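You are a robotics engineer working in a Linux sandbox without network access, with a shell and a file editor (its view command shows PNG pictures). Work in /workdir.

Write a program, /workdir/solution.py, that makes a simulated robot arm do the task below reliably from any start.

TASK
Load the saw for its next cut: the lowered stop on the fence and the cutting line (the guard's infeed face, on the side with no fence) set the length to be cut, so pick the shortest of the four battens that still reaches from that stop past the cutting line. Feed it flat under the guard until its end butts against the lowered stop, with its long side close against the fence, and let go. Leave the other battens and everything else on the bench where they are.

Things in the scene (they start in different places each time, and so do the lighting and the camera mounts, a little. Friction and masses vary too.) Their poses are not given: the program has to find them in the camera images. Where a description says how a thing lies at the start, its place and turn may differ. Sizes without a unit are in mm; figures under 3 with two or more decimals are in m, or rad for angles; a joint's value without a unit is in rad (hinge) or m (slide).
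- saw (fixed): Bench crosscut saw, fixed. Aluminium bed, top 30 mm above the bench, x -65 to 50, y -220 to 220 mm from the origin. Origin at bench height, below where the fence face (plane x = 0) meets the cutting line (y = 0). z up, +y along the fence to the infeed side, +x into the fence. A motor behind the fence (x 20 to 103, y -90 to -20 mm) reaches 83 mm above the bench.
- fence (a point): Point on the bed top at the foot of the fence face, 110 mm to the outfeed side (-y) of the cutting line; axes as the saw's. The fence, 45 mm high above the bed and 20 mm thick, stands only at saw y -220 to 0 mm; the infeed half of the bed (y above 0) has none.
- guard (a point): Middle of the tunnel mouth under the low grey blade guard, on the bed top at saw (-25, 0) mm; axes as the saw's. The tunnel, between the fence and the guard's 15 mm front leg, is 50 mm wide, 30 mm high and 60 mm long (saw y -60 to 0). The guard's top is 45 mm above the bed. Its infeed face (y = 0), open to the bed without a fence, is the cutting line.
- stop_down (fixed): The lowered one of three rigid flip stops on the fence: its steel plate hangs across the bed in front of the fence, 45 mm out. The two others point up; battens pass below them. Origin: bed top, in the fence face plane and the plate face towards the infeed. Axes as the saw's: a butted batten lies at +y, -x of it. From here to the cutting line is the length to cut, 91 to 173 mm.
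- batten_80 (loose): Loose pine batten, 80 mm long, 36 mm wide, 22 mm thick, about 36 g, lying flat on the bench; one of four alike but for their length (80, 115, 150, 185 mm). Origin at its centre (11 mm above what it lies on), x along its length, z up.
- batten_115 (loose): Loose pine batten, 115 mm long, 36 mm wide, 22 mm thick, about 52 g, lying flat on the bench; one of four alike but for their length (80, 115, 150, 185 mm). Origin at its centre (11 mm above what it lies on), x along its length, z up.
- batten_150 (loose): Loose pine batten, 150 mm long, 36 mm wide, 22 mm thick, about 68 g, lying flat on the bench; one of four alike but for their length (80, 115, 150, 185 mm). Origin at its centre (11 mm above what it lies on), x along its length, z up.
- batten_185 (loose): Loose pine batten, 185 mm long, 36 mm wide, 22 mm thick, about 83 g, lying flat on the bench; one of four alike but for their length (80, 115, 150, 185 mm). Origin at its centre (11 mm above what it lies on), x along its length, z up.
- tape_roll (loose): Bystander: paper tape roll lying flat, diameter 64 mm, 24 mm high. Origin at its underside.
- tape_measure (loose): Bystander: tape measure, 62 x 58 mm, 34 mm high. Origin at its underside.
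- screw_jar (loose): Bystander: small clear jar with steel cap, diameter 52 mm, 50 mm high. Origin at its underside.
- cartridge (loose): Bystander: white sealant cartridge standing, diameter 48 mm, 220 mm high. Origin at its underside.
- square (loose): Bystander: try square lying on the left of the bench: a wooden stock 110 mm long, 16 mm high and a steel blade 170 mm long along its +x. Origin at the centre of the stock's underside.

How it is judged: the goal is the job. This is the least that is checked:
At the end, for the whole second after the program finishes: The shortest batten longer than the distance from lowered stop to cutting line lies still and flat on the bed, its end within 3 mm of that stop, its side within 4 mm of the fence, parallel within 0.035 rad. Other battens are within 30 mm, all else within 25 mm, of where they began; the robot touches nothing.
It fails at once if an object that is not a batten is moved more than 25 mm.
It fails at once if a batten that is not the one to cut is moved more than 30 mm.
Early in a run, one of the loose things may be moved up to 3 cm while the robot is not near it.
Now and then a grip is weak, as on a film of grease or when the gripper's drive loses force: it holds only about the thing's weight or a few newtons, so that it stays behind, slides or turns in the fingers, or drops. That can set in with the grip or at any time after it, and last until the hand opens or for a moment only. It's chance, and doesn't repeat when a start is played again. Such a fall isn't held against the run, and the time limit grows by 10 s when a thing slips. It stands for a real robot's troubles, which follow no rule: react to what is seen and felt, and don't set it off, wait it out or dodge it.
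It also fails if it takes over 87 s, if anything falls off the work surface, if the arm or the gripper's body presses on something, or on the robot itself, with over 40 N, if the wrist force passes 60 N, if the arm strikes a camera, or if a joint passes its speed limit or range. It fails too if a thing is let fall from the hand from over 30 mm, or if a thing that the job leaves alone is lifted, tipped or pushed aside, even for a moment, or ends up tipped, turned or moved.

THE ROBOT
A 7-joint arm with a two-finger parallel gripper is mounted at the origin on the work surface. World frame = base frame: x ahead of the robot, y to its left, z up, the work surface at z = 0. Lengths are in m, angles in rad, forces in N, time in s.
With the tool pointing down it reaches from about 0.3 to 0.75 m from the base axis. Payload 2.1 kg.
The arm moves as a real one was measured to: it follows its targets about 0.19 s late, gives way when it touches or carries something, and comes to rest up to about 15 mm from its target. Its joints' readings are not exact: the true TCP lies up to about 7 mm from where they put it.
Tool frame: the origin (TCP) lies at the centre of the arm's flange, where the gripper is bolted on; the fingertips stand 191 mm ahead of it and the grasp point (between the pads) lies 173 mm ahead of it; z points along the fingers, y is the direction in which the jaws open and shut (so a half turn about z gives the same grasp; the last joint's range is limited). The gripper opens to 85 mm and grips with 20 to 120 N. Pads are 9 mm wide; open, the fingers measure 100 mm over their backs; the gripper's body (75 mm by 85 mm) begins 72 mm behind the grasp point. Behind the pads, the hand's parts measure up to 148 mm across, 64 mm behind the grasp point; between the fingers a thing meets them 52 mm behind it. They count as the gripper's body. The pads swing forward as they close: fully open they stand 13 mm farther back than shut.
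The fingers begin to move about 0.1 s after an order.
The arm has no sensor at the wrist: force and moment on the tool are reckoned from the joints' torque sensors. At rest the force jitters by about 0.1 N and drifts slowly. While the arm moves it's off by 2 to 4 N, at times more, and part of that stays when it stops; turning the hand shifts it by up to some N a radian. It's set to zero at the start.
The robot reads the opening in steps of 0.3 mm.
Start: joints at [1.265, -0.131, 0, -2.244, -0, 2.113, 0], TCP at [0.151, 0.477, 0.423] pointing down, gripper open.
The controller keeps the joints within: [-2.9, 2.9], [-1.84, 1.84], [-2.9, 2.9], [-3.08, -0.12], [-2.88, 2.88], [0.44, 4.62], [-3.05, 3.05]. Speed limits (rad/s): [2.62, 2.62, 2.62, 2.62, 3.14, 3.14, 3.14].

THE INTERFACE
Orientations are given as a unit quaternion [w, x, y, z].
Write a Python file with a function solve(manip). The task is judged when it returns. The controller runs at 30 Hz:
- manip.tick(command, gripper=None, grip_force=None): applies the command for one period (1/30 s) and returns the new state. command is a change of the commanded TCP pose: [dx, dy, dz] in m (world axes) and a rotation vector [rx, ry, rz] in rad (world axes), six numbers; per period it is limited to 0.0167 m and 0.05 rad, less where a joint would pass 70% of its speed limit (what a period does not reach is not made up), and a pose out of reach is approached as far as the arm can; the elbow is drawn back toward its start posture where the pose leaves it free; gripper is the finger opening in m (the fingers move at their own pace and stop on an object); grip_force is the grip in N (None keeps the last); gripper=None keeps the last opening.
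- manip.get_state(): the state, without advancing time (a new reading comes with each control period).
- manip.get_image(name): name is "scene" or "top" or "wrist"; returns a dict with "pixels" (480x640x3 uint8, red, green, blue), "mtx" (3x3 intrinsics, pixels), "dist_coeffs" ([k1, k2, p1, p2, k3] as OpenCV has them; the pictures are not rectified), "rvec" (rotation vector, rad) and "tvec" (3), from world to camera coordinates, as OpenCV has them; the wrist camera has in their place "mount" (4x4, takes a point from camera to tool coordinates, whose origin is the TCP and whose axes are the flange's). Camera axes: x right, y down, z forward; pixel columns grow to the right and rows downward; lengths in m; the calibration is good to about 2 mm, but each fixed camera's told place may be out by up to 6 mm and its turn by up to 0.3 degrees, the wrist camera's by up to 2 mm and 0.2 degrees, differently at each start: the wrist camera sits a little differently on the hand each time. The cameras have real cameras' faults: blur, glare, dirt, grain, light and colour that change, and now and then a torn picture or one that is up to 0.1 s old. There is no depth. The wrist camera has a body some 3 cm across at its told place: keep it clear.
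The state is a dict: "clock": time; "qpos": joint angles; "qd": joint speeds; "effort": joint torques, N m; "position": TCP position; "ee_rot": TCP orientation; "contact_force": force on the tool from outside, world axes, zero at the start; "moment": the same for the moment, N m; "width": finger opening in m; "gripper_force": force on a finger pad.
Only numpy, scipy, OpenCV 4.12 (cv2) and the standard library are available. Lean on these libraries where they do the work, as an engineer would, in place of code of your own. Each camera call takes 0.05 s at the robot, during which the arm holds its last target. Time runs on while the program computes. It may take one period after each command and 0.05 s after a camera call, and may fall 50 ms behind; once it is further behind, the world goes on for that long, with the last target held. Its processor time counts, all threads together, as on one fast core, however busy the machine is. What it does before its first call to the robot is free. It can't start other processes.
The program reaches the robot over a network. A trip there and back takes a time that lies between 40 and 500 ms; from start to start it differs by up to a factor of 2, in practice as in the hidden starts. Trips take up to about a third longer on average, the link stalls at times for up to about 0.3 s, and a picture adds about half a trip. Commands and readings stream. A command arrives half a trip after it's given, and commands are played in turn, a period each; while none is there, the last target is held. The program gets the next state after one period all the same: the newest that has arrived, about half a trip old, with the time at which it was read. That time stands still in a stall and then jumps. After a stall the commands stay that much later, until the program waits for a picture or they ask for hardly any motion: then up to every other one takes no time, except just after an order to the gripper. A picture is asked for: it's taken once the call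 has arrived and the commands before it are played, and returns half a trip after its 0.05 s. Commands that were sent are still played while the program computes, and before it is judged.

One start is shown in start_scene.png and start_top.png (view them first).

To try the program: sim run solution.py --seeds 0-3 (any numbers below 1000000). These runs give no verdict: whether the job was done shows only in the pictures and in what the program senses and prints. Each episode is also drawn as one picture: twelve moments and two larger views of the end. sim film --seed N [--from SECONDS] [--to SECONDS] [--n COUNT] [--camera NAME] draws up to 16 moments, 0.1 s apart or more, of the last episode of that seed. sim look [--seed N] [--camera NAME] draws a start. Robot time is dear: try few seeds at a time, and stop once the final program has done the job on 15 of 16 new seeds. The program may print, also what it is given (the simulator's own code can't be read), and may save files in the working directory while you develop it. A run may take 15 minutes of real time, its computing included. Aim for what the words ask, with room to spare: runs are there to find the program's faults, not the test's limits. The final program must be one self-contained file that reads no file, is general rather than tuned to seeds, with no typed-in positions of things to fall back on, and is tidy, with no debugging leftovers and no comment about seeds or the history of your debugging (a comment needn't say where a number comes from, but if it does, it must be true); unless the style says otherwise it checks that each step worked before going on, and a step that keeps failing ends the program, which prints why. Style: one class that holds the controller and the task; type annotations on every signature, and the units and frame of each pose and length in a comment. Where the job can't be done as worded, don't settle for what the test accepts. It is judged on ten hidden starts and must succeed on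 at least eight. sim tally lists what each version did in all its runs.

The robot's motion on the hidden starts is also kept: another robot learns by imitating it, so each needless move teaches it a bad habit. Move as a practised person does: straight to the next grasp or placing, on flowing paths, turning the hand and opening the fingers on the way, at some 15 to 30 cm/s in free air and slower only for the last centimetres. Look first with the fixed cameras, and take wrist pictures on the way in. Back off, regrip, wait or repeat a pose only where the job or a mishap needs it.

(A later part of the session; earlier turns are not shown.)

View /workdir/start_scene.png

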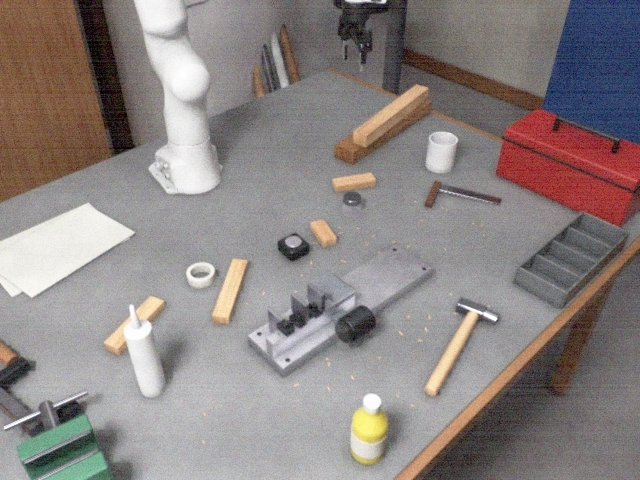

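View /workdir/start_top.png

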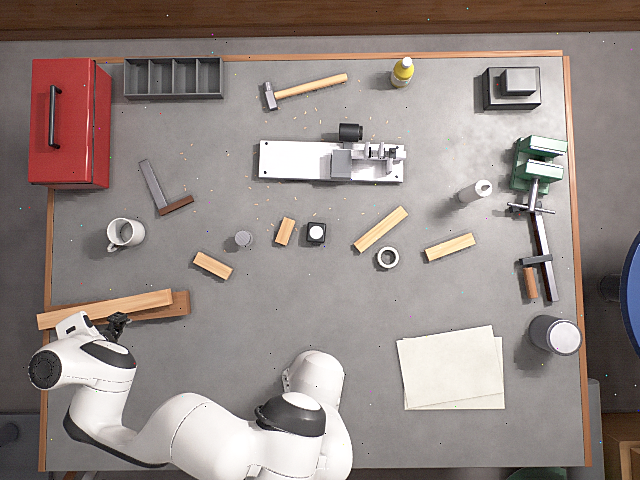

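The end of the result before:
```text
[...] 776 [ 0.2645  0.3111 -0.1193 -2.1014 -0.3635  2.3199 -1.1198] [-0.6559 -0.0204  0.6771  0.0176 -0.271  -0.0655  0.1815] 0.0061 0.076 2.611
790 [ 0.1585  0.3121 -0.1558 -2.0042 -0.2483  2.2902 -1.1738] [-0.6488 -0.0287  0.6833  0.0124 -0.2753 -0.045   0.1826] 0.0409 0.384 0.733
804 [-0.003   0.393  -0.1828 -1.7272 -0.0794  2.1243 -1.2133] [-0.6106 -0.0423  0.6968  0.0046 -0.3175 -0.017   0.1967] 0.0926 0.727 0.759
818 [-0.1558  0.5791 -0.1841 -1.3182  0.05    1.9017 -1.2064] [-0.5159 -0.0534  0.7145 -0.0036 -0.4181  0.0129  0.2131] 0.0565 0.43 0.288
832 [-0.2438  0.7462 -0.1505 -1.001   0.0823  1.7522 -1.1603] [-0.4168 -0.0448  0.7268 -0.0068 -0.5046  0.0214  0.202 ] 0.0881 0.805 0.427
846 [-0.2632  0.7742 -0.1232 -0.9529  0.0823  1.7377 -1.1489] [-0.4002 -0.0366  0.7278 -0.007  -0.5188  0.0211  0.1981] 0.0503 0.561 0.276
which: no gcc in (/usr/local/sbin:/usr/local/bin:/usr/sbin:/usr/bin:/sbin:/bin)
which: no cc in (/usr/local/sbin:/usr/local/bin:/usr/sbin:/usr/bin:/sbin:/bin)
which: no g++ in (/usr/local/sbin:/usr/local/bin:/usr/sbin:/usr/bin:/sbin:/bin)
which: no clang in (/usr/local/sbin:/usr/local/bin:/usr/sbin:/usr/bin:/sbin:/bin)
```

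```bash
cd /workdir; python3 - <<'E'
s=open('dev/ex1.py').read()
a=s.index("    h=np.pi/2")
s=s[:a].replace("        print(np.round((s","        if 0:print(np.round((s")+'''    h=np.pi/2
    c=[]
    for i in range(3): im=m.get_image('top');c.append(m.get_state()['clock'])
    print(c)
    key='%.5f'%abs(im['tvec'][0]+im['rvec'][1]);rg=np.random.default_rng(int(key[-3:]))
    for c,y in (([.42,.3,.33],1.),([.68,.1,.33],h),([.55,.05,.33],h),([.38,-.2,.33],1.8)):
        go(c,rot(y,.15),1.8,8)
        for i in range(4):
            go(c+rg.uniform(-1,1,3)*[.04,.04,.03],R.from_rotvec(rg.normal(0,.04,3))*rot(y,.15),1.3,6)
    pickle.dump((log,ims),open(f'/workdir/data/id_{key}.pkl','wb'))
'''
open('dev/ex2.py','w').write(s)
E
sim run dev/ex2.py --seeds 5-6
cat > dev/fit.py <<'E'
from k import *
import sys
from scipy.optimize import least_squares
q0=np.array([1.265,-.131,0,-2.244,0,2.113,0])
def load(fn):
    l,ims=pickle.load(open(fn,'rb'))
    Q=np.array([x[2]['qpos'] for x in l]);t=np.array([x[2]['clock'] for x in l])
    off=t-np.arange(len(t))/30;print('stalls',np.nonzero(np.diff(t)>.1)[0]/30);ts=np.arange(len(t))/30+np.median(off)
    def ik(k):
        q=Q[0].copy();o=[]
        for p,r,s in l:
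            for it in range(3):
                T,J=fk(q);Ji=np.linalg.pinv(J)
                q=q+Ji@np.r_[p-T[:3,3],(R.from_quat(r,scalar_first=True)*R.from_matrix(T[:3,:3]).inv()).as_rotvec()]+(it==0)*(np.eye(7)-Ji@J)@(k*np.array([0,1,1,1,1,1,0])*(q0-q))
            o.append(q)
        return np.array(o)
    Q=np.array([np.interp(ts,t,Q[:,j]) for j in range(7)]).T
    return Q,ik(.02),ik(.022),np.array([fk(q)[1] for q in Q])
M0=np.diag([.6,.8,.5,.4,.15,.12,.08])
def sim(P,data):
    Q,QC,QC2,Js=data;B=len(P);q=np.tile(Q[0],(B,1));v=q*0;out=[];h=1/60;I=np.eye(7)
    Kx=np.repeat(P[:,:2],3,1);Dq=P[:,2:9];Dx=np.repeat(P[:,9:11],3,1);f=P[:,11:18];b=P[:,18:25];dl=P[:,25];Kq=P[:,26:33]
    for i in range(len(Q)):
        J=Js[i];out.append(q)
        K=Kq[:,None]*I+(J.T*Kx[:,None])@J;D=Dq[:,None]*I+(J.T*Dx[:,None])@J;M=(M0+3*J[:3].T@J[:3])*P[:,34,None,None]
        A=M/h+D+h*K;dg=np.einsum('bii->bi',A)
        for sub in (.5,1):
            u=np.clip(i+sub-dl*30,0,len(Q)-1.001);a=u.astype(int);w=(u-a)[:,None]
            qc=QC[a]*(1-w)+QC[a+1]*w+P[:,33:34]*(QC2[a]-QC[a])
            r=np.einsum('bij,bj->bi',K,qc-q)+np.einsum('bij,bj->bi',M,v)/h-b+J[2]*P[:,35:36]
            v=v.copy()
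            for it in range(6):
                for j in range(7):
                    x=r[:,j]-(A[:,j]*v).sum(1)+dg[:,j]*v[:,j];v[:,j]=(x-np.clip(x,-f[:,j],f[:,j]))/dg[:,j]
            q=q+h*v
    E=np.array(out).transpose(1,0,2)-Q
    return np.concatenate([np.einsum('nij,bnj->bni',Js,E)*np.repeat([1e3,300],3),E*50],2)
p0=np.r_[400,15,4,6,5,5,3,2,1,37,2,.5,.9,.5,.9,.8,.7,.3,np.zeros(7),.25,40,30,50,25,35,25,10,0,1,0]
sc=np.r_[400,15,4,6,5,5,3,2,1,37,2,np.ones(14),.1,np.array([40,30,50,25,35,25,10])*.1,3,1,3]
if __name__=='__main__':
    data=load(sys.argv[1])
    F=lambda P:np.c_[sim(P,data).reshape(len(P),-1)*.1,(P-p0)/sc*.3]
    def jac(p):
        r=F(np.vstack([p,p+np.diag(sc*.003)]));return ((r[1:]-r[0])/(sc*.003)[:,None]).T
    r=least_squares(lambda p:F(p[None])[0],p0,jac,x_scale=sc,loss='soft_l1',f_scale=.07,max_nfev=25)
    E=sim(r.x[None],data)[0];p=r.x
    print(sys.argv[1],'Kx',p[:2],'Dq',p[2:9],'Dx',p[9:11],'\nf',p[11:18],'\nb',p[18:25],'dl',p[25],'\nKq',p[26:33],p[33:],'\n',E.std(0)[:6],np.median(abs(E),0)[:6])
    plot([('p',E[:,:3]),('r',E[:,3:6]/.3),('q',E[:,6:]/.05)],fn=f'pics/{sys.argv[2]}.png')
E
export OMP_NUM_THREADS=1; python3 dev/fit.py data/id_2.20331.pkl a & python3 dev/fit.py data/id_2.19312.pkl b; wait
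```

View /workdir/pics/a.png

```text
seed 5: ran (34.64 s)
  peaks (forces smoothed over 0.04 s; joint_speed as a share of its limit): {'wrist_N': 1.15, 'joint_speed': 0.32}
  printed:
    [0.2417, 0.5583, 0.875]
seed 6: ran (35.47 s)
  peaks (forces smoothed over 0.04 s; joint_speed as a share of its limit): {'wrist_N': 1.06, 'joint_speed': 0.35}
  printed:
    [0.3667, 0.9167, 1.5333]
seed 5 drawn, picture: /workdir/pics/film_15_5.png
seed 6 drawn, picture: /workdir/pics/film_15_6.png
2 run
stalls [10.7667 15.6    18.7333 24.5    29.3333]
data/id_2.19312.pkl Kx [339.4452  12.5409] Dq [6.1512 7.5413 8.0124 5.9253 6.3227 2.2582 1.453 ] Dx [35.2142  1.6933] 
f [0.6571 1.0392 0.613  0.8044 0.8144 0.705  0.3188] 
b [ 0.1447 -1.2576 -0.0488  0.2566  0.0298 -0.0801  0.0051] dl 0.4095763159767038 
Kq [40.1548 29.1799 52.9243 25.1159 34.943  22.0155  9.4046] [1.4042 1.2046 1.1632] 
 [1.783  2.1551 1.2036 0.6754 0.6757 0.6716] [0.6945 0.6604 0.3977 0.1836 0.2054 0.2196]
stalls [ 2.8333 14.4333]
data/id_2.20331.pkl Kx [388.1018  15.8363] Dq [ 4.018   5.7657 -0.3519  6.1308  3.8967  2.5083  1.5105] Dx [38.3903  2.4388] 
f [0.7601 0.7694 0.5208 0.7349 0.8873 0.7949 0.3439] 
b [ 0.1274 -1.1745 -0.0416  0.3692  0.0133 -0.08    0.0029] dl 0.27860210246711015 
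Kq [40.3115 17.5995 31.0574 25.722  35.0293 24.8402  9.7283] [1.3612 0.9138 1.2206] 
 [1.8695 1.7807 0.7499 0.4182 0.3554 0.8709] [0.7367 0.5221 0.3397 0.1935 0.1664 0.2059]
```

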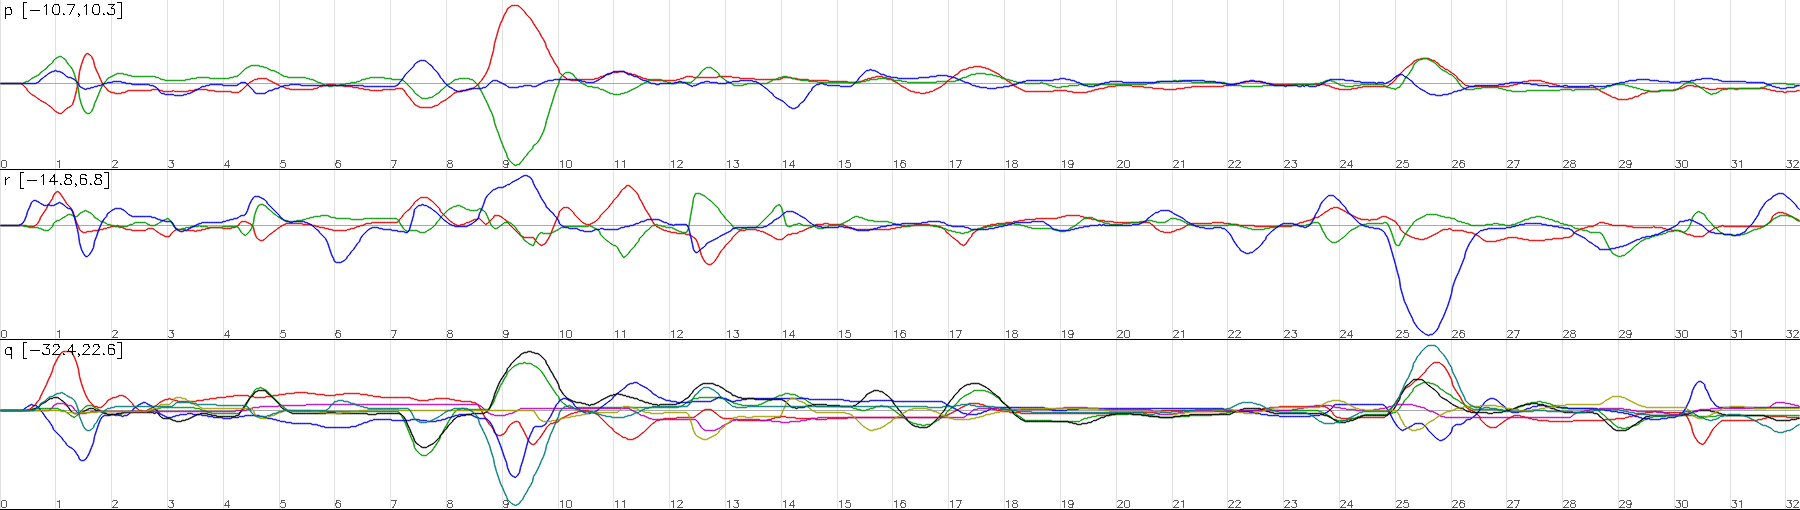

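```bash
cd /workdir; cat > dev/a4.py <<'E'
from k import *
from scipy.optimize import least_squares
l,ims=pickle.load(open('data/ex1.pkl','rb'))
def ray(i,uv):
    w=ims[i]['wrist'];T=fk(ims[i]['state']['qpos'])[0]@w['mount']
    n=cv2.undistortPoints(np.array([[uv]],float),w['mtx'],w['dist_coeffs'])[0,0];d=T[:3,:3]@np.r_[n,1];return T[:3,3],d/np.linalg.norm(d)
def at(i,uv,z):
    o,d=ray(i,uv);return o+d*(z-o[2])/d[2]
def tri(*o):
    A=0;b=0
    for i,uv in o:
        p,d=ray(i,uv);M=np.eye(3)-np.outer(d,d);A=A+M;b=b+M@p
    return np.linalg.solve(A,b)
obs=[(0,(246,342),(.05,.22)),(0,(389,339),(-.065,.22)),(2,(233,28),(.05,-.22)),(2,(406,25),(-.065,-.22))]
S=lambda p,X:R.from_euler('z',-p[3]).apply(X-p[:3])
r=least_squares(lambda p:np.concatenate([S(p,at(i,uv,.03+p[2]))[:2]-m for i,uv,m in obs]),[.57,0,0,0]);p=r.x;print(p,r.fun)
z=.03+p[2]
for i,uv in((0,(255.5,320)),(0,(373.5,318)),(2,(247,58.5)),(2,(384.5,55.5)),(3,(389,143))):print('bolt',S(p,at(i,uv,z)))
print('guard',S(p,tri((1,(257,267)),(4,(257,145)),(2,(287,367)))),S(p,tri((1,(424,268)),(4,(447,150)),(2,(411,369)),(3,(110,336)))),S(p,tri((1,(430,143)),(4,(448,22)),(2,(413,283)))),S(p,tri((1,(251,150)),(4,(261,17)),(3,(41,207)))))
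print('plate',S(p,tri((2,(387,88)),(3,(361,137)))),S(p,tri((2,(387,105)),(3,(343,148)))))
print('up',S(p,tri((2,(326,145)),(3,(272,68)))),S(p,tri((2,(326,166)),(3,(254,81)))),S(p,tri((2,(328,233)),(3,(203,115)))),S(p,tri((2,(328,251)),(3,(183,128)))),S(p,tri((2,(242,251)),(3,(126,49)))))
c=[cv2.resize(ims[2]['wrist']['pixels'][:300,180:480],None,fx=3,fy=3,interpolation=cv2.INTER_CUBIC),cv2.resize(ims[3]['wrist']['pixels'][:300,130:430],None,fx=3,fy=3,interpolation=cv2.INTER_CUBIC)]
cv2.imwrite('pics/a.png',(np.hstack(c)[...,::-1]/255)**.7*255)
E
python3 dev/a4.py
```

View /workdir/pics/a.png

```text
[ 0.5743 -0.0309  0.003   0.0138] [-0.0016  0.0009  0.0015  0.0004 -0.001  -0.0012  0.001  -0.    ]
bolt [0.0399 0.2025 0.03  ]
bolt [-0.0512  0.2025  0.03  ]
bolt [ 0.0409 -0.2022  0.03  ]
bolt [-0.0501 -0.2017  0.03  ]
bolt [-0.0497 -0.2041  0.03  ]
guard [ 0.0181 -0.0013  0.0731] [-0.0644  0.0005  0.0738] [-0.0665 -0.0588  0.0705] [ 0.0071 -0.0407  0.1168]
plate [-0.0454 -0.1773  0.0814] [-0.0453 -0.1672  0.0791]
up [-0.011  -0.1484  0.1371] [-0.0108 -0.1392  0.1353] [-0.0121 -0.1114  0.1392] [-0.0116 -0.1018  0.1372] [ 0.0296 -0.1007  0.1373]
[ WARN:0@0.342] global loadsave.cpp:1063 imwrite_ Unsupported depth image for selected encoder is fallbacked to CV_8U.
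```

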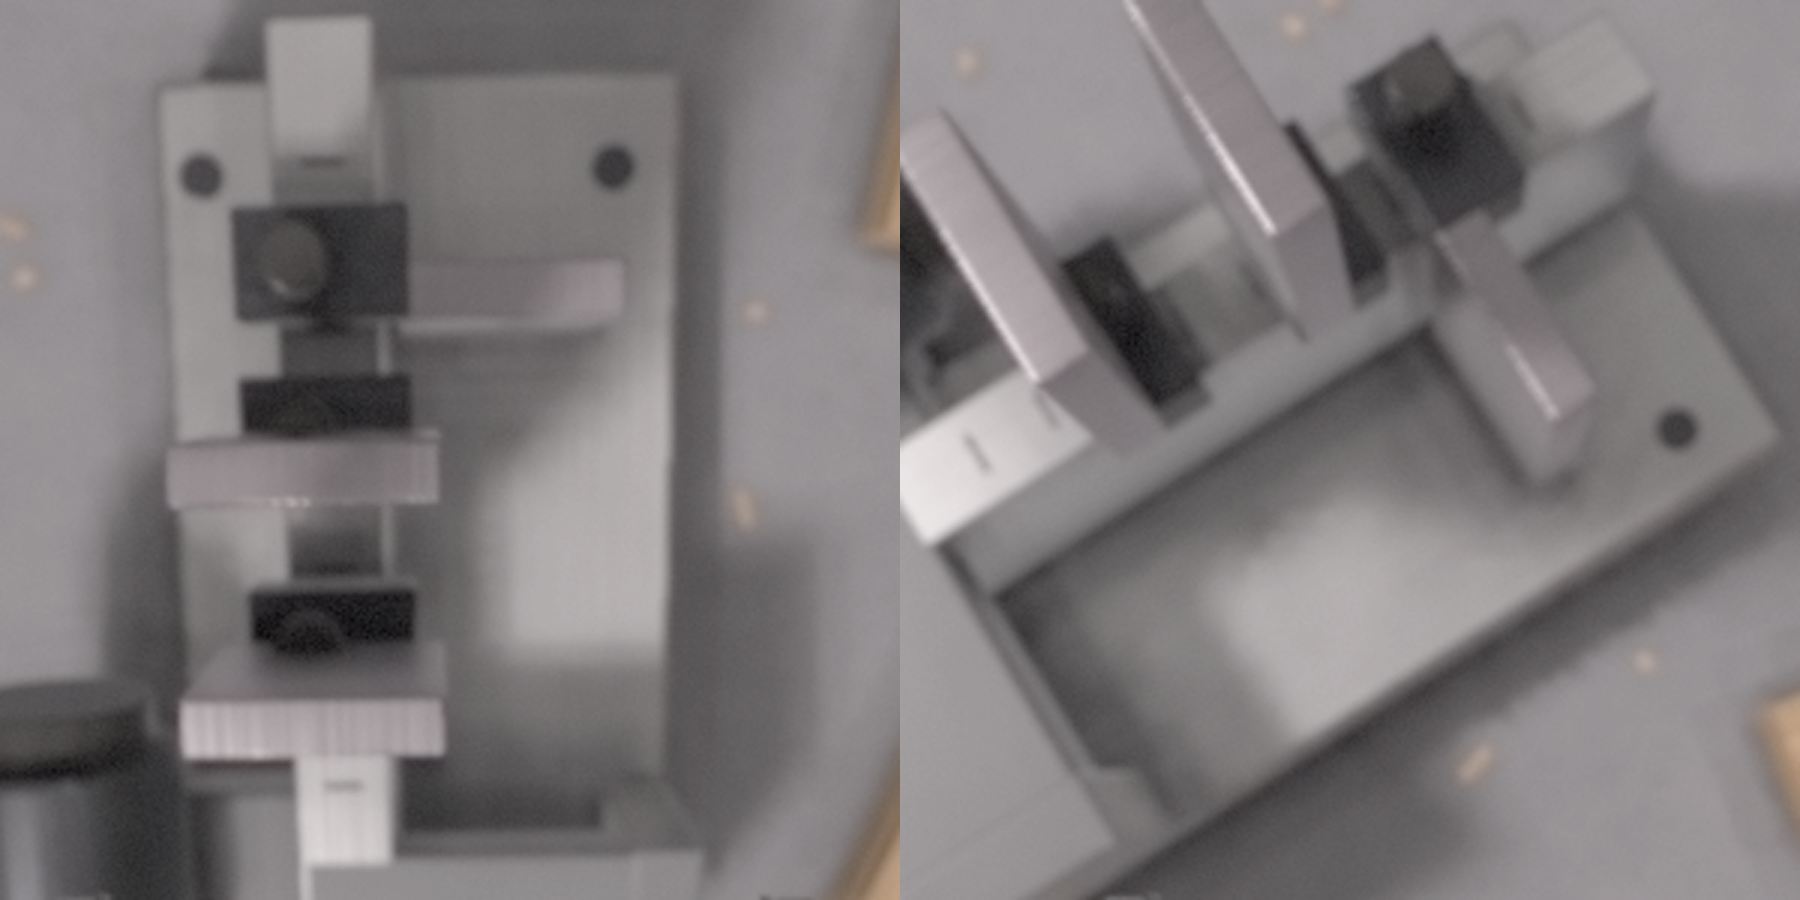

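```bash
cd /workdir; sim run dev/grab.py --seeds 12-39 > /tmp/o.txt; python3 - <<'E'
import re,os
t=open('/tmp/o.txt').read()
for s,k in re.findall(r'seed (\d+): ran.*?printed:\s+([\d.]+)',t,re.S): os.rename(f'data/g_{k}.pkl',f'data/s{s}.pkl')
E
cat > dev/p1.py <<'E'
from k import *
from scipy.optimize import minimize
from scipy.ndimage import map_coordinates
import time
def pose(x,y,z,yaw):
    T=np.eye(4);T[:3,:3]=R.from_euler('z',yaw).as_matrix();T[:3,3]=x,y,z;return T
def ap(T,P): return np.asarray(P)@T[:3,:3].T+T[:3,3]
def proj(im,P): return cv2.projectPoints(P.reshape(-1,3),im['rvec'],im['tvec'],im['mtx'],im['dist_coeffs'])[0].reshape(*P.shape[:-1],2)
def rect(im,img,T,x0,y0,nx,ny,res):
    E=np.c_[cv2.Rodrigues(im['rvec'])[0],im['tvec']]@T
    H=E[:,[0,1,3]]@np.array([[0,res,x0],[res,0,y0],[0,0,1]])
    m=cv2.initUndistortRectifyMap(im['mtx'],im['dist_coeffs'],np.linalg.inv(H),np.eye(3),(ny,nx),cv2.CV_32FC1)
    return cv2.remap(img,*m,cv2.INTER_CUBIC)
B=np.array([[x,y,.03] for x in(.04,-.05) for y in(.202,-.202)])
def saw(im):
    g=np.log(im['pixels'].astype('f4').mean(2)+10);res=.003
    o=rect(im,g,pose(0,0,.03,0),.15,-.6,290,400,res)
    G=lambda a,s:cv2.GaussianBlur(a,None,s)
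    spot=lambda o:cv2.morphologyEx(G(o,.8),cv2.MORPH_BLACKHAT,np.ones((7,7),np.uint8))
    sp=np.minimum(cv2.dilate(spot(o),np.ones((2,2),np.uint8)),.6)
    dark=np.clip(G(o,25)-G(o,3),0,1)
    gx,gy=np.gradient(G(o,.8))
    best=(-1,)
    for yaw in np.arange(-.5,.5,.015):
        c,s=np.cos(yaw),np.sin(yaw);T=pose(0,0,0,yaw)
        ex=np.minimum(abs(c*gx+s*gy),.08);ey=np.minimum(abs(-s*gx+c*gy),.08)
        S=0
        for m,w,P in((sp,.5,B),(dark,1.5,[[.08,-.05,0]]),(ex,.8,[[x,y,0] for x in(-.065,.05) for y in np.linspace(-.21,.21,15)]),(ey,.8,[[x,y,0] for y in(-.22,.22) for x in np.linspace(-.06,.045,6)])):
            for i,j in np.rint(ap(T,P)[:,:2]/res).astype(int): S=S+np.float32(w)*m[80+i:230+i,85+j:315+j]
        i,j=np.unravel_index(S.argmax(),S.shape)
        if S[i,j]>best[0]:best=S[i,j],.15+(80+i)*res,-.6+(85+j)*res,yaw
    D=G(g,2)-G(g,1)
    f=lambda p:-map_coordinates(D,proj(im,ap(pose(p[0],p[1],0,p[2]),B)).T[::-1],order=3,prefilter=False).sum()
    p0=np.array(best[1:]);r=minimize(f,p0,method='Nelder-Mead',options=dict(initial_simplex=p0+np.r_[np.zeros((1,3)),np.diag([.002,.002,.01])]))
    return best[0],r.x,r.x-p0,r.fun
if __name__=='__main__':
  o=[];o2=[]
  for s in range(40):
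    d=pickle.load(open(f'data/s{s}.pkl','rb'));t=time.time();r=saw(d['top']);print(s,*r,saw(d['top2'])[1]-r[1],round(time.time()-t,2))
    p=r[1]
    for oo,n in((o,'top'),(o2,'scene')):
      c=rect(d[n],d[n]['pixels'],pose(p[0],p[1],.078,p[2]+np.pi),-.07,.04,170,220,.001);c=cv2.normalize(c,None,0,255,cv2.NORM_MINMAX);cv2.putText(c,str(s),(0,165),0,.5,(255,0,0))
      for y in(97,132,167):c[160:,y-40]=255,0,0
      oo.append(c)
  for oo,n in((o,'a'),(o2,'b')):cv2.imwrite(f'pics/{n}.png',np.vstack([np.hstack(oo[i:i+8]) for i in range(0,40,8)])[...,::-1])
E
python3 dev/p1.py
```

View /workdir/pics/a.png

View /workdir/pics/b.png

```text
0 4.40021217952563 [ 0.7147  0.0642 -0.1207] [0.0007 0.0012 0.0043] -1.722849726676941 [-0.     -0.     -0.0001] 0.24
1 3.9931055659515007 [0.5408 0.1514 0.1075] [ 0.0008  0.0014 -0.0075] -1.2577195167541504 [-0.  0. -0.] 0.24
2 4.913589998589775 [ 0.5333  0.0439 -0.0988] [ 0.0023 -0.0011  0.0112] -2.002821445465088 [-0.0001  0.0002  0.0001] 0.23
3 4.755806317857344 [ 0.5699 -0.0384  0.0214] [ 0.0029  0.0006 -0.0036] -1.5738534927368164 [-0.      0.0001 -0.0003] 0.22
4 4.018623491696577 [ 0.6983 -0.0078 -0.1056] [-0.0007  0.0012  0.0044] -1.7956898212432861 [-0.     -0.     -0.0002] 0.22
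5 4.629470704464748 [ 0.6147  0.0172 -0.0573] [-0.0003 -0.0008 -0.0073] -1.5494270324707031 [-0.     -0.     -0.0002] 0.23
6 4.208236116862354 [ 0.6444 -0.0237 -0.0249] [-0.0006  0.0003 -0.0049] -2.324162006378174 [-0.0002 -0.     -0.0007] 0.24
7 4.838258129826741 [ 0.6238  0.0318 -0.0629] [ 0.0028 -0.0012  0.0021] -1.5951905250549316 [-0.      0.     -0.0002] 0.24
8 4.852076775991704 [0.6784 0.1729 0.0672] [0.0004 0.0019 0.0122] -2.430112361907959 [-0.      0.     -0.0001] 0.25
9 4.244711230310002 [ 0.683  -0.0312  0.0635] [ 0.002  -0.0012 -0.0065] -1.3376883268356323 [ 0.0001 -0.0002  0.    ] 0.26
10 4.514733575953215 [ 0.585  -0.0964 -0.0881] [-0.      0.0026  0.0069] -1.3664917945861816 [-0.  0. -0.] 0.26
11 3.726258569399362 [ 0.5734  0.1096 -0.1106] [ 0.0004  0.0016 -0.0006] -0.8875770568847656 [-0.0001 -0.0004 -0.    ] 0.25
12 4.712360939777044 [ 0.7102  0.0151 -0.08  ] [ 0.0022  0.0001 -0.    ] -1.7354238033294678 [ 0.      0.     -0.0001] 0.24
13 4.433494314779641 [ 0.6691  0.0526 -0.0579] [ 0.0031 -0.0014 -0.0079] -1.5006977319717407 [-0.      0.     -0.0001] 0.25
14 4.574669294478671 [ 0.6483 -0.047   0.0886] [ 0.0003 -0.002  -0.0114] -1.2941408157348633 [-0.     -0.      0.0003] 0.25
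15 4.796189165753057 [ 0.6748  0.1267 -0.1083] [0.0028 0.0007 0.0017] -1.625934362411499 [-0.     -0.0001  0.0002] 0.25
16 4.695431533574081 [ 0.6017  0.097  -0.0374] [ 0.0047 -0.002  -0.0024] -1.979724645614624 [ 0.0002 -0.0001 -0.0002] 0.24
17 4.5135349882132045 [ 0.7047  0.0556 -0.0328] [-0.0003  0.0016  0.0022] -1.9170502424240112 [-0.     -0.      0.0002] 0.25
18 4.088744798511753 [ 0.6503 -0.0092 -0.1009] [-0.0007 -0.0002  0.0091] -1.2742562294006348 [-0.     -0.      0.0001] 0.23
19 4.484666082706128 [ 0.6136 -0.0316 -0.1017] [ 0.0016  0.0014 -0.0067] -1.569556474685669 [-0. -0.  0.] 0.25
20 3.9784289198120506 [ 0.6675 -0.081   0.0073] [ 0.0015 -0.003  -0.0027] -1.2407912015914917 [-0.      0.     -0.0001] 0.24
21 4.75821889279013 [ 0.6225  0.0968 -0.1015] [ 0.0015  0.0008 -0.0065] -1.4458293914794922 [-0.  0. -0.] 0.25
22 4.822349658598623 [ 0.6686 -0.0942  0.0329] [ 0.0026 -0.0012 -0.0071] -1.2580116987228394 [-0.     -0.0002  0.0001] 0.24
23 3.9997007722651343 [ 0.6965 -0.0575 -0.0978] [ 0.0005 -0.0005 -0.0028] -0.8813883662223816 [-0.      0.     -0.0001] 0.25
24 4.750284916183985 [0.6685 0.0291 0.003 ] [-0.0005 -0.0009  0.008 ] -1.8322887420654297 [-0. -0.  0.] 0.23
25 4.640688171200329 [ 0.6617 -0.0934 -0.0292] [ 0.0017 -0.0034 -0.0092] -1.085412621498108 [-0.0001  0.      0.0002] 0.23
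26 4.1795574517333165 [ 0.5868 -0.0825  0.047 ] [-0.0012 -0.0015 -0.008 ] -1.3023600578308105 [-0.  0.  0.] 0.24
27 4.786742404563865 [ 0.6614  0.0198 -0.0407] [ 0.0014 -0.0012 -0.0057] -1.6478959321975708 [ 0.     -0.      0.0002] 0.26
28 4.819407131427675 [ 0.6475  0.1092 -0.1089] [0.0025 0.0012 0.0011] -2.0813324451446533 [ 0.      0.     -0.0001] 0.25
29 4.645903083219419 [ 0.6886  0.0135 -0.0533] [ 0.0016  0.0015 -0.0033] -1.2448852062225342 [-0. -0. -0.] 0.25
30 4.413948711784962 [ 0.6948  0.0729 -0.0185] [-0.0012 -0.0021  0.0015] -1.1948140859603882 [ 0.0001 -0.      0.0003] 0.24
31 4.0654316546193074 [ 0.5712 -0.0551 -0.0075] [-0.0018 -0.0011 -0.0025] -1.4551100730895996 [0.0001 0.0002 0.0011] 0.24
32 4.379432095782747 [ 0.6551  0.026  -0.0424] [ 0.0011 -0.001   0.0076] -1.4761543273925781 [ 0. -0. -0.] 0.24
33 4.079610294789139 [ 0.685   0.0972 -0.0626] [0.001  0.0012 0.0024] -1.737117886543274 [0.0001 0.     0.    ] 0.22
34 4.868502948447385 [0.6268 0.0957 0.0372] [ 0.0028 -0.0003 -0.0028] -1.797085165977478 [ 0.      0.     -0.0002] 0.23
35 3.883040301431355 [0.6812 0.0905 0.1076] [ 0.0002  0.0005 -0.0074] -1.7600808143615723 [ 0.     -0.0001 -0.0002] 0.23
36 4.472491029920904 [ 0.6971  0.0522 -0.0234] [ 0.0011 -0.0018 -0.0034] -1.0644440650939941 [-0.      0.      0.0002] 0.24
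37 4.572977770129788 [0.7039 0.0533 0.0503] [ 0.0019  0.0023 -0.0047] -1.6153298616409302 [-0.      0.      0.0001] 0.25
38 3.847426171685273 [0.7051 0.0123 0.0288] [ 0.0001  0.0003 -0.0112] -1.5747958421707153 [-0.     -0.      0.0001] 0.25
39 4.74891590453219 [ 0.6918  0.0141 -0.0455] [ 0.0018 -0.0039 -0.0105] -1.2333898544311523 [ 0. -0.  0.] 0.25
```

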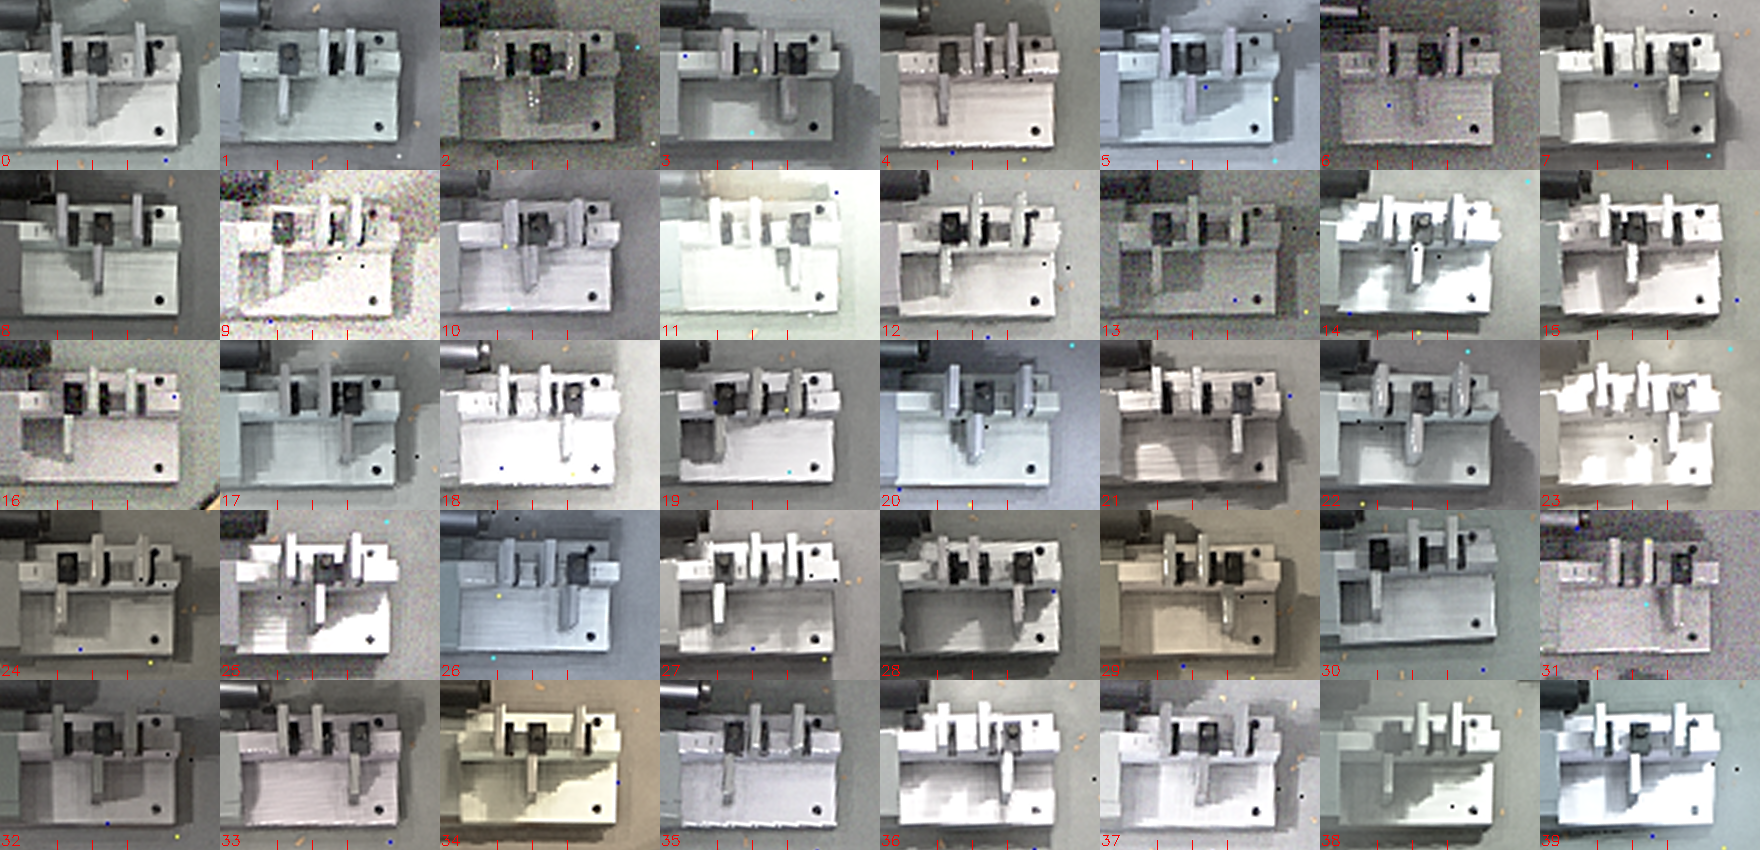

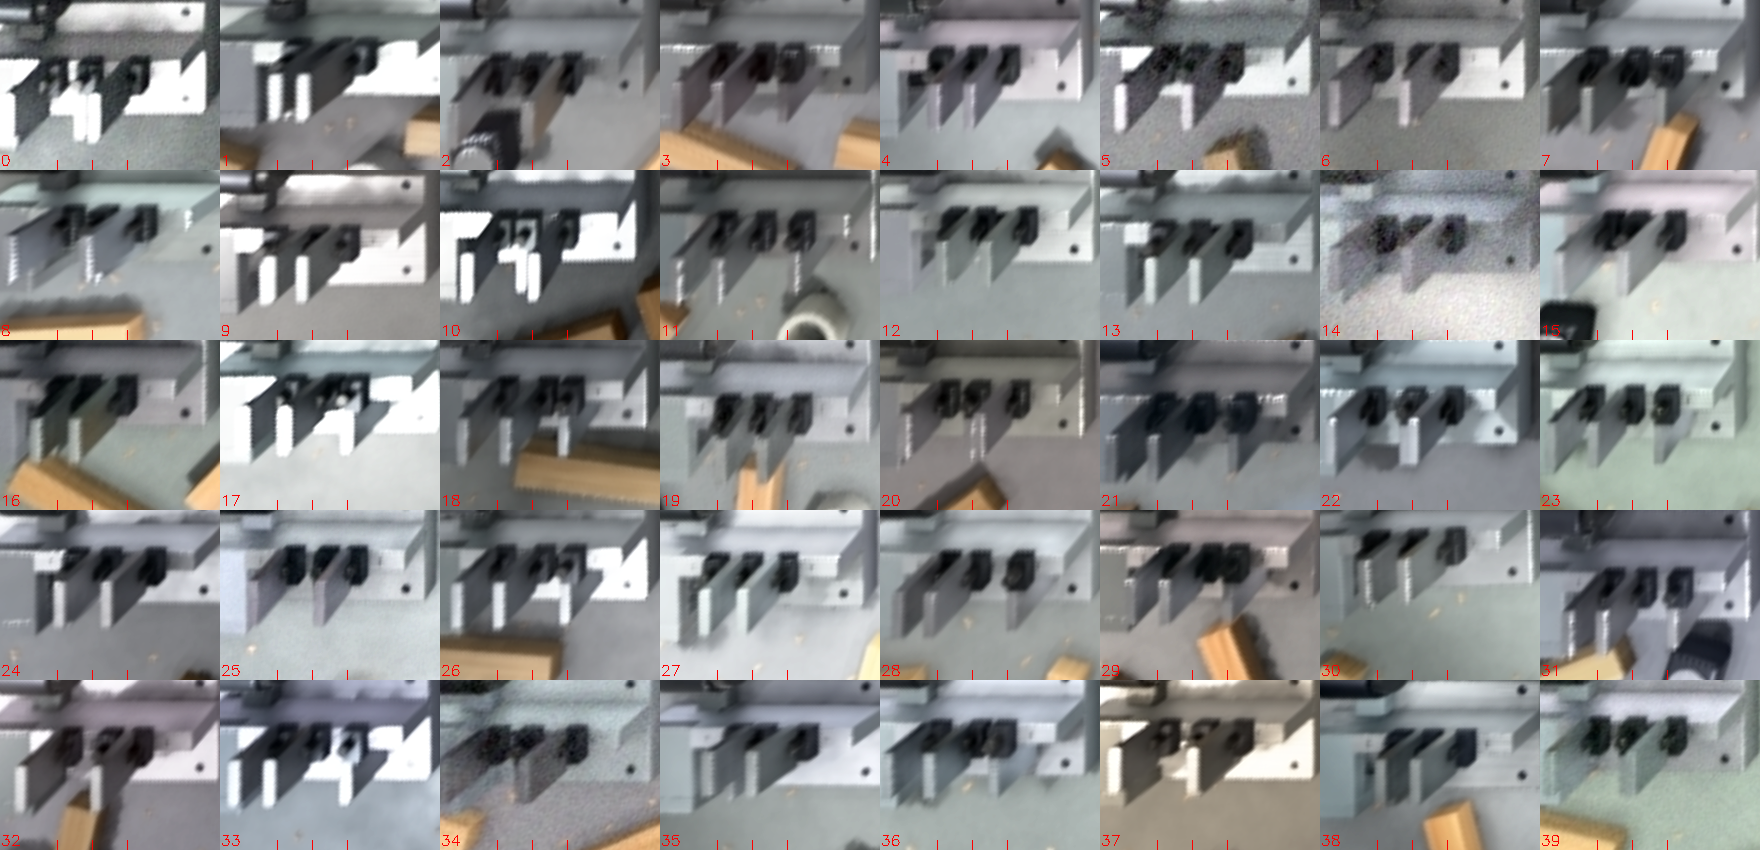

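```bash
cd /workdir; cat >> dev/a4.py <<'E'
print('block',S(p,tri((2,(258,68.5)),(3,(308,12.3)))),S(p,tri((2,(259.5,107)),(3,(280,28.5)))),S(p,tri((2,(315.5,68)),(3,(337.5,56.5)))))
E
python3 dev/a4.py 2>/dev/null| tail -1
cat > dev/p2.py <<'E'
from p1 import *
from scipy.ndimage import maximum_filter1d,gaussian_filter1d as gf
o=[]
for s in range(40):
    d=pickle.load(open(f'data/s{s}.pkl','rb'));im=d['top'];p=saw(im)[1]
    g=np.log(im['pixels'].astype('f4').mean(2)+10)
    c=rect(im,g,pose(p[0],p[1],.09,p[2]+np.pi),-.022,0,45,440,.0005).mean(0)
    m=maximum_filter1d(gf(c,2),29)[180:390];i=m.argmin();m2=m.copy();m2[max(0,i-36):i+36]=9
    gr=gf(c,1.5,order=1);i+=180
    a=i-28+gr[i-28:i-12].argmin();b=i+12+gr[i+12:i+28].argmax()
    rgb=cv2.GaussianBlur(rect(im,cv2.medianBlur(im['pixels'],3).astype('f4'),pose(0,0,.018,0),.15,-.65,350,650,.002),None,1)+10
    w=np.log(rgb[...,0]/rgb[...,2]);w-=np.median(w)
    n,lab,st,_=cv2.connectedComponentsWithStats((w>.14).astype('u1'));L=[]
    for k in range(1,n):
        if st[k,4]<200:continue
        mk=lab==k;lv=np.percentile(w[mk],70);r=cv2.minAreaRect(np.argwhere(mk&(w>lv/2)).astype('f4'))
        L.append((int(max(r[1])*2),int(min(r[1])*2),round(float(lv),2)))
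    print(s,a/2,b/2-20,round(m2.min()-m.min(),2),sorted(l for l in L if 25<l[1]<50 and 60<l[0]<200))
    o.append(cv2.resize(np.clip(w*400+40,0,255).astype('u1')[::-1,::-1],None,fx=.55,fy=.55))
cv2.imwrite(f'pics/a.png',np.vstack([np.hstack(o[i:i+5]) for i in range(0,40,5)]))
E
python3 dev/p2.py
```

View /workdir/pics/a.png

```text
block [ 0.0243 -0.1876  0.0924] [ 0.0237 -0.1687  0.0953] [-0.0063 -0.1864  0.0967]
0 127.5 126.5 0.47 [(83, 39, 0.54), (117, 37, 0.29), (155, 40, 0.4), (186, 40, 0.47)]
1 149.0 145.0 0.09 [(81, 40, 0.45), (90, 28, 0.59), (119, 38, 0.49), (152, 38, 0.42), (185, 37, 0.47)]
2 130.0 129.5 0.5 [(81, 39, 0.48), (116, 42, 0.49), (155, 41, 0.46), (188, 40, 0.53)]
3 166.5 165.0 0.75 [(80, 41, 0.49), (116, 40, 0.43), (153, 39, 0.47), (189, 40, 0.48), (191, 30, 0.43)]
4 98.0 97.5 0.72 [(80, 37, 0.6), (117, 38, 0.5), (152, 41, 0.49), (189, 38, 0.53)]
5 125.5 125.0 0.6 [(80, 38, 0.43), (117, 39, 0.33), (148, 42, 0.41), (187, 43, 0.32)]
6 137.0 141.0 0.93 [(81, 38, 0.48), (114, 40, 0.45), (153, 39, 0.38), (184, 38, 0.48)]
7 167.0 166.5 1.0 [(83, 37, 0.51), (116, 39, 0.46), (152, 39, 0.5), (187, 41, 0.51)]
8 133.5 132.5 0.71 [(83, 39, 0.54), (120, 41, 0.49), (152, 41, 0.47), (188, 41, 0.54)]
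9 91.0 92.0 0.23 [(75, 37, 0.28), (84, 42, 0.21), (118, 44, 0.22), (190, 48, 0.26)]
10 126.5 127.0 0.77 [(80, 40, 0.55), (118, 38, 0.5), (152, 37, 0.47), (186, 39, 0.53)]
11 169.5 169.0 0.37 [(79, 41, 0.3), (113, 39, 0.22), (152, 40, 0.27), (186, 41, 0.38)]
12 100.0 99.0 1.08 [(81, 40, 0.51), (109, 31, 0.45), (115, 41, 0.45), (150, 42, 0.35), (185, 39, 0.52)]
13 92.5 91.0 0.38 [(82, 38, 0.49), (117, 39, 0.45), (153, 41, 0.45), (190, 37, 0.37)]
14 129.0 130.0 0.32 [(82, 40, 0.39), (117, 38, 0.37), (151, 37, 0.34), (187, 39, 0.4)]
15 123.0 119.5 0.71 [(81, 38, 0.41), (116, 38, 0.38), (152, 39, 0.38), (191, 40, 0.43)]
16 103.5 101.5 0.91 [(81, 41, 0.52), (118, 40, 0.42), (154, 42, 0.4), (187, 39, 0.48)]
17 161.5 160.0 0.71 [(62, 30, 0.89), (82, 40, 0.48), (116, 39, 0.42), (152, 40, 0.37), (186, 38, 0.49)]
18 161.5 161.0 0.67 [(81, 37, 0.2), (82, 39, 0.32), (121, 40, 0.23), (184, 41, 0.41)]
19 94.0 94.0 0.59 [(80, 38, 0.51), (117, 38, 0.44), (150, 42, 0.49), (185, 38, 0.49)]
20 131.5 132.0 0.41 [(81, 40, 0.5), (116, 38, 0.53), (152, 40, 0.38), (188, 37, 0.54)]
21 171.5 171.5 0.67 [(81, 37, 0.47), (117, 42, 0.44), (153, 40, 0.41), (188, 40, 0.46)]
22 129.0 130.0 0.71 [(81, 38, 0.43), (120, 39, 0.43), (152, 40, 0.39), (185, 42, 0.45)]
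23 165.5 166.0 0.43 [(80, 40, 0.5), (118, 40, 0.5), (152, 41, 0.4), (186, 41, 0.47)]
24 96.0 96.5 0.78 [(81, 38, 0.51), (119, 40, 0.5), (151, 39, 0.43), (187, 40, 0.45)]
25 131.0 132.5 0.74 [(83, 37, 0.47), (120, 40, 0.49), (155, 39, 0.34), (184, 38, 0.5)]
26 164.0 165.5 0.65 [(81, 38, 0.5), (116, 39, 0.5), (148, 37, 0.44), (185, 40, 0.52)]
27 93.0 93.0 0.95 [(81, 37, 0.53), (118, 37, 0.46), (152, 41, 0.46), (187, 40, 0.48)]
28 173.0 172.0 0.13 [(82, 40, 0.45), (117, 39, 0.44), (152, 42, 0.39), (188, 38, 0.48)]
29 163.5 161.5 0.69 [(81, 40, 0.46), (117, 39, 0.46), (150, 41, 0.39), (188, 38, 0.47)]
30 89.0 89.5 0.56 [(81, 38, 0.48), (118, 39, 0.47), (152, 38, 0.43), (187, 40, 0.48)]
31 168.5 169.5 0.46 [(83, 39, 0.48), (117, 39, 0.55), (152, 40, 0.43), (188, 39, 0.51)]
32 132.0 132.5 0.6 [(79, 37, 0.41), (117, 38, 0.42), (152, 41, 0.33), (186, 37, 0.44)]
33 168.5 168.5 0.39 [(81, 38, 0.46), (116, 39, 0.46), (154, 40, 0.48), (187, 41, 0.46)]
34 127.5 125.5 0.64 [(83, 41, 0.44), (118, 39, 0.52), (153, 42, 0.38), (188, 38, 0.51)]
35 103.5 103.0 0.79 [(80, 40, 0.43), (121, 37, 0.49), (153, 40, 0.4), (187, 40, 0.46)]
36 160.5 159.5 0.66 [(62, 34, 0.81), (82, 41, 0.42), (117, 39, 0.48), (153, 43, 0.39), (187, 39, 0.46)]
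37 137.5 136.5 0.48 [(81, 33, 0.21), (117, 43, 0.21), (155, 44, 0.18), (189, 43, 0.34)]
38 101.5 101.5 0.22 [(81, 40, 0.51), (118, 40, 0.51), (152, 42, 0.41), (186, 41, 0.49)]
39 128.5 128.5 0.69 [(81, 40, 0.46), (116, 37, 0.33), (137, 40, 0.31), (185, 40, 0.36)]
```

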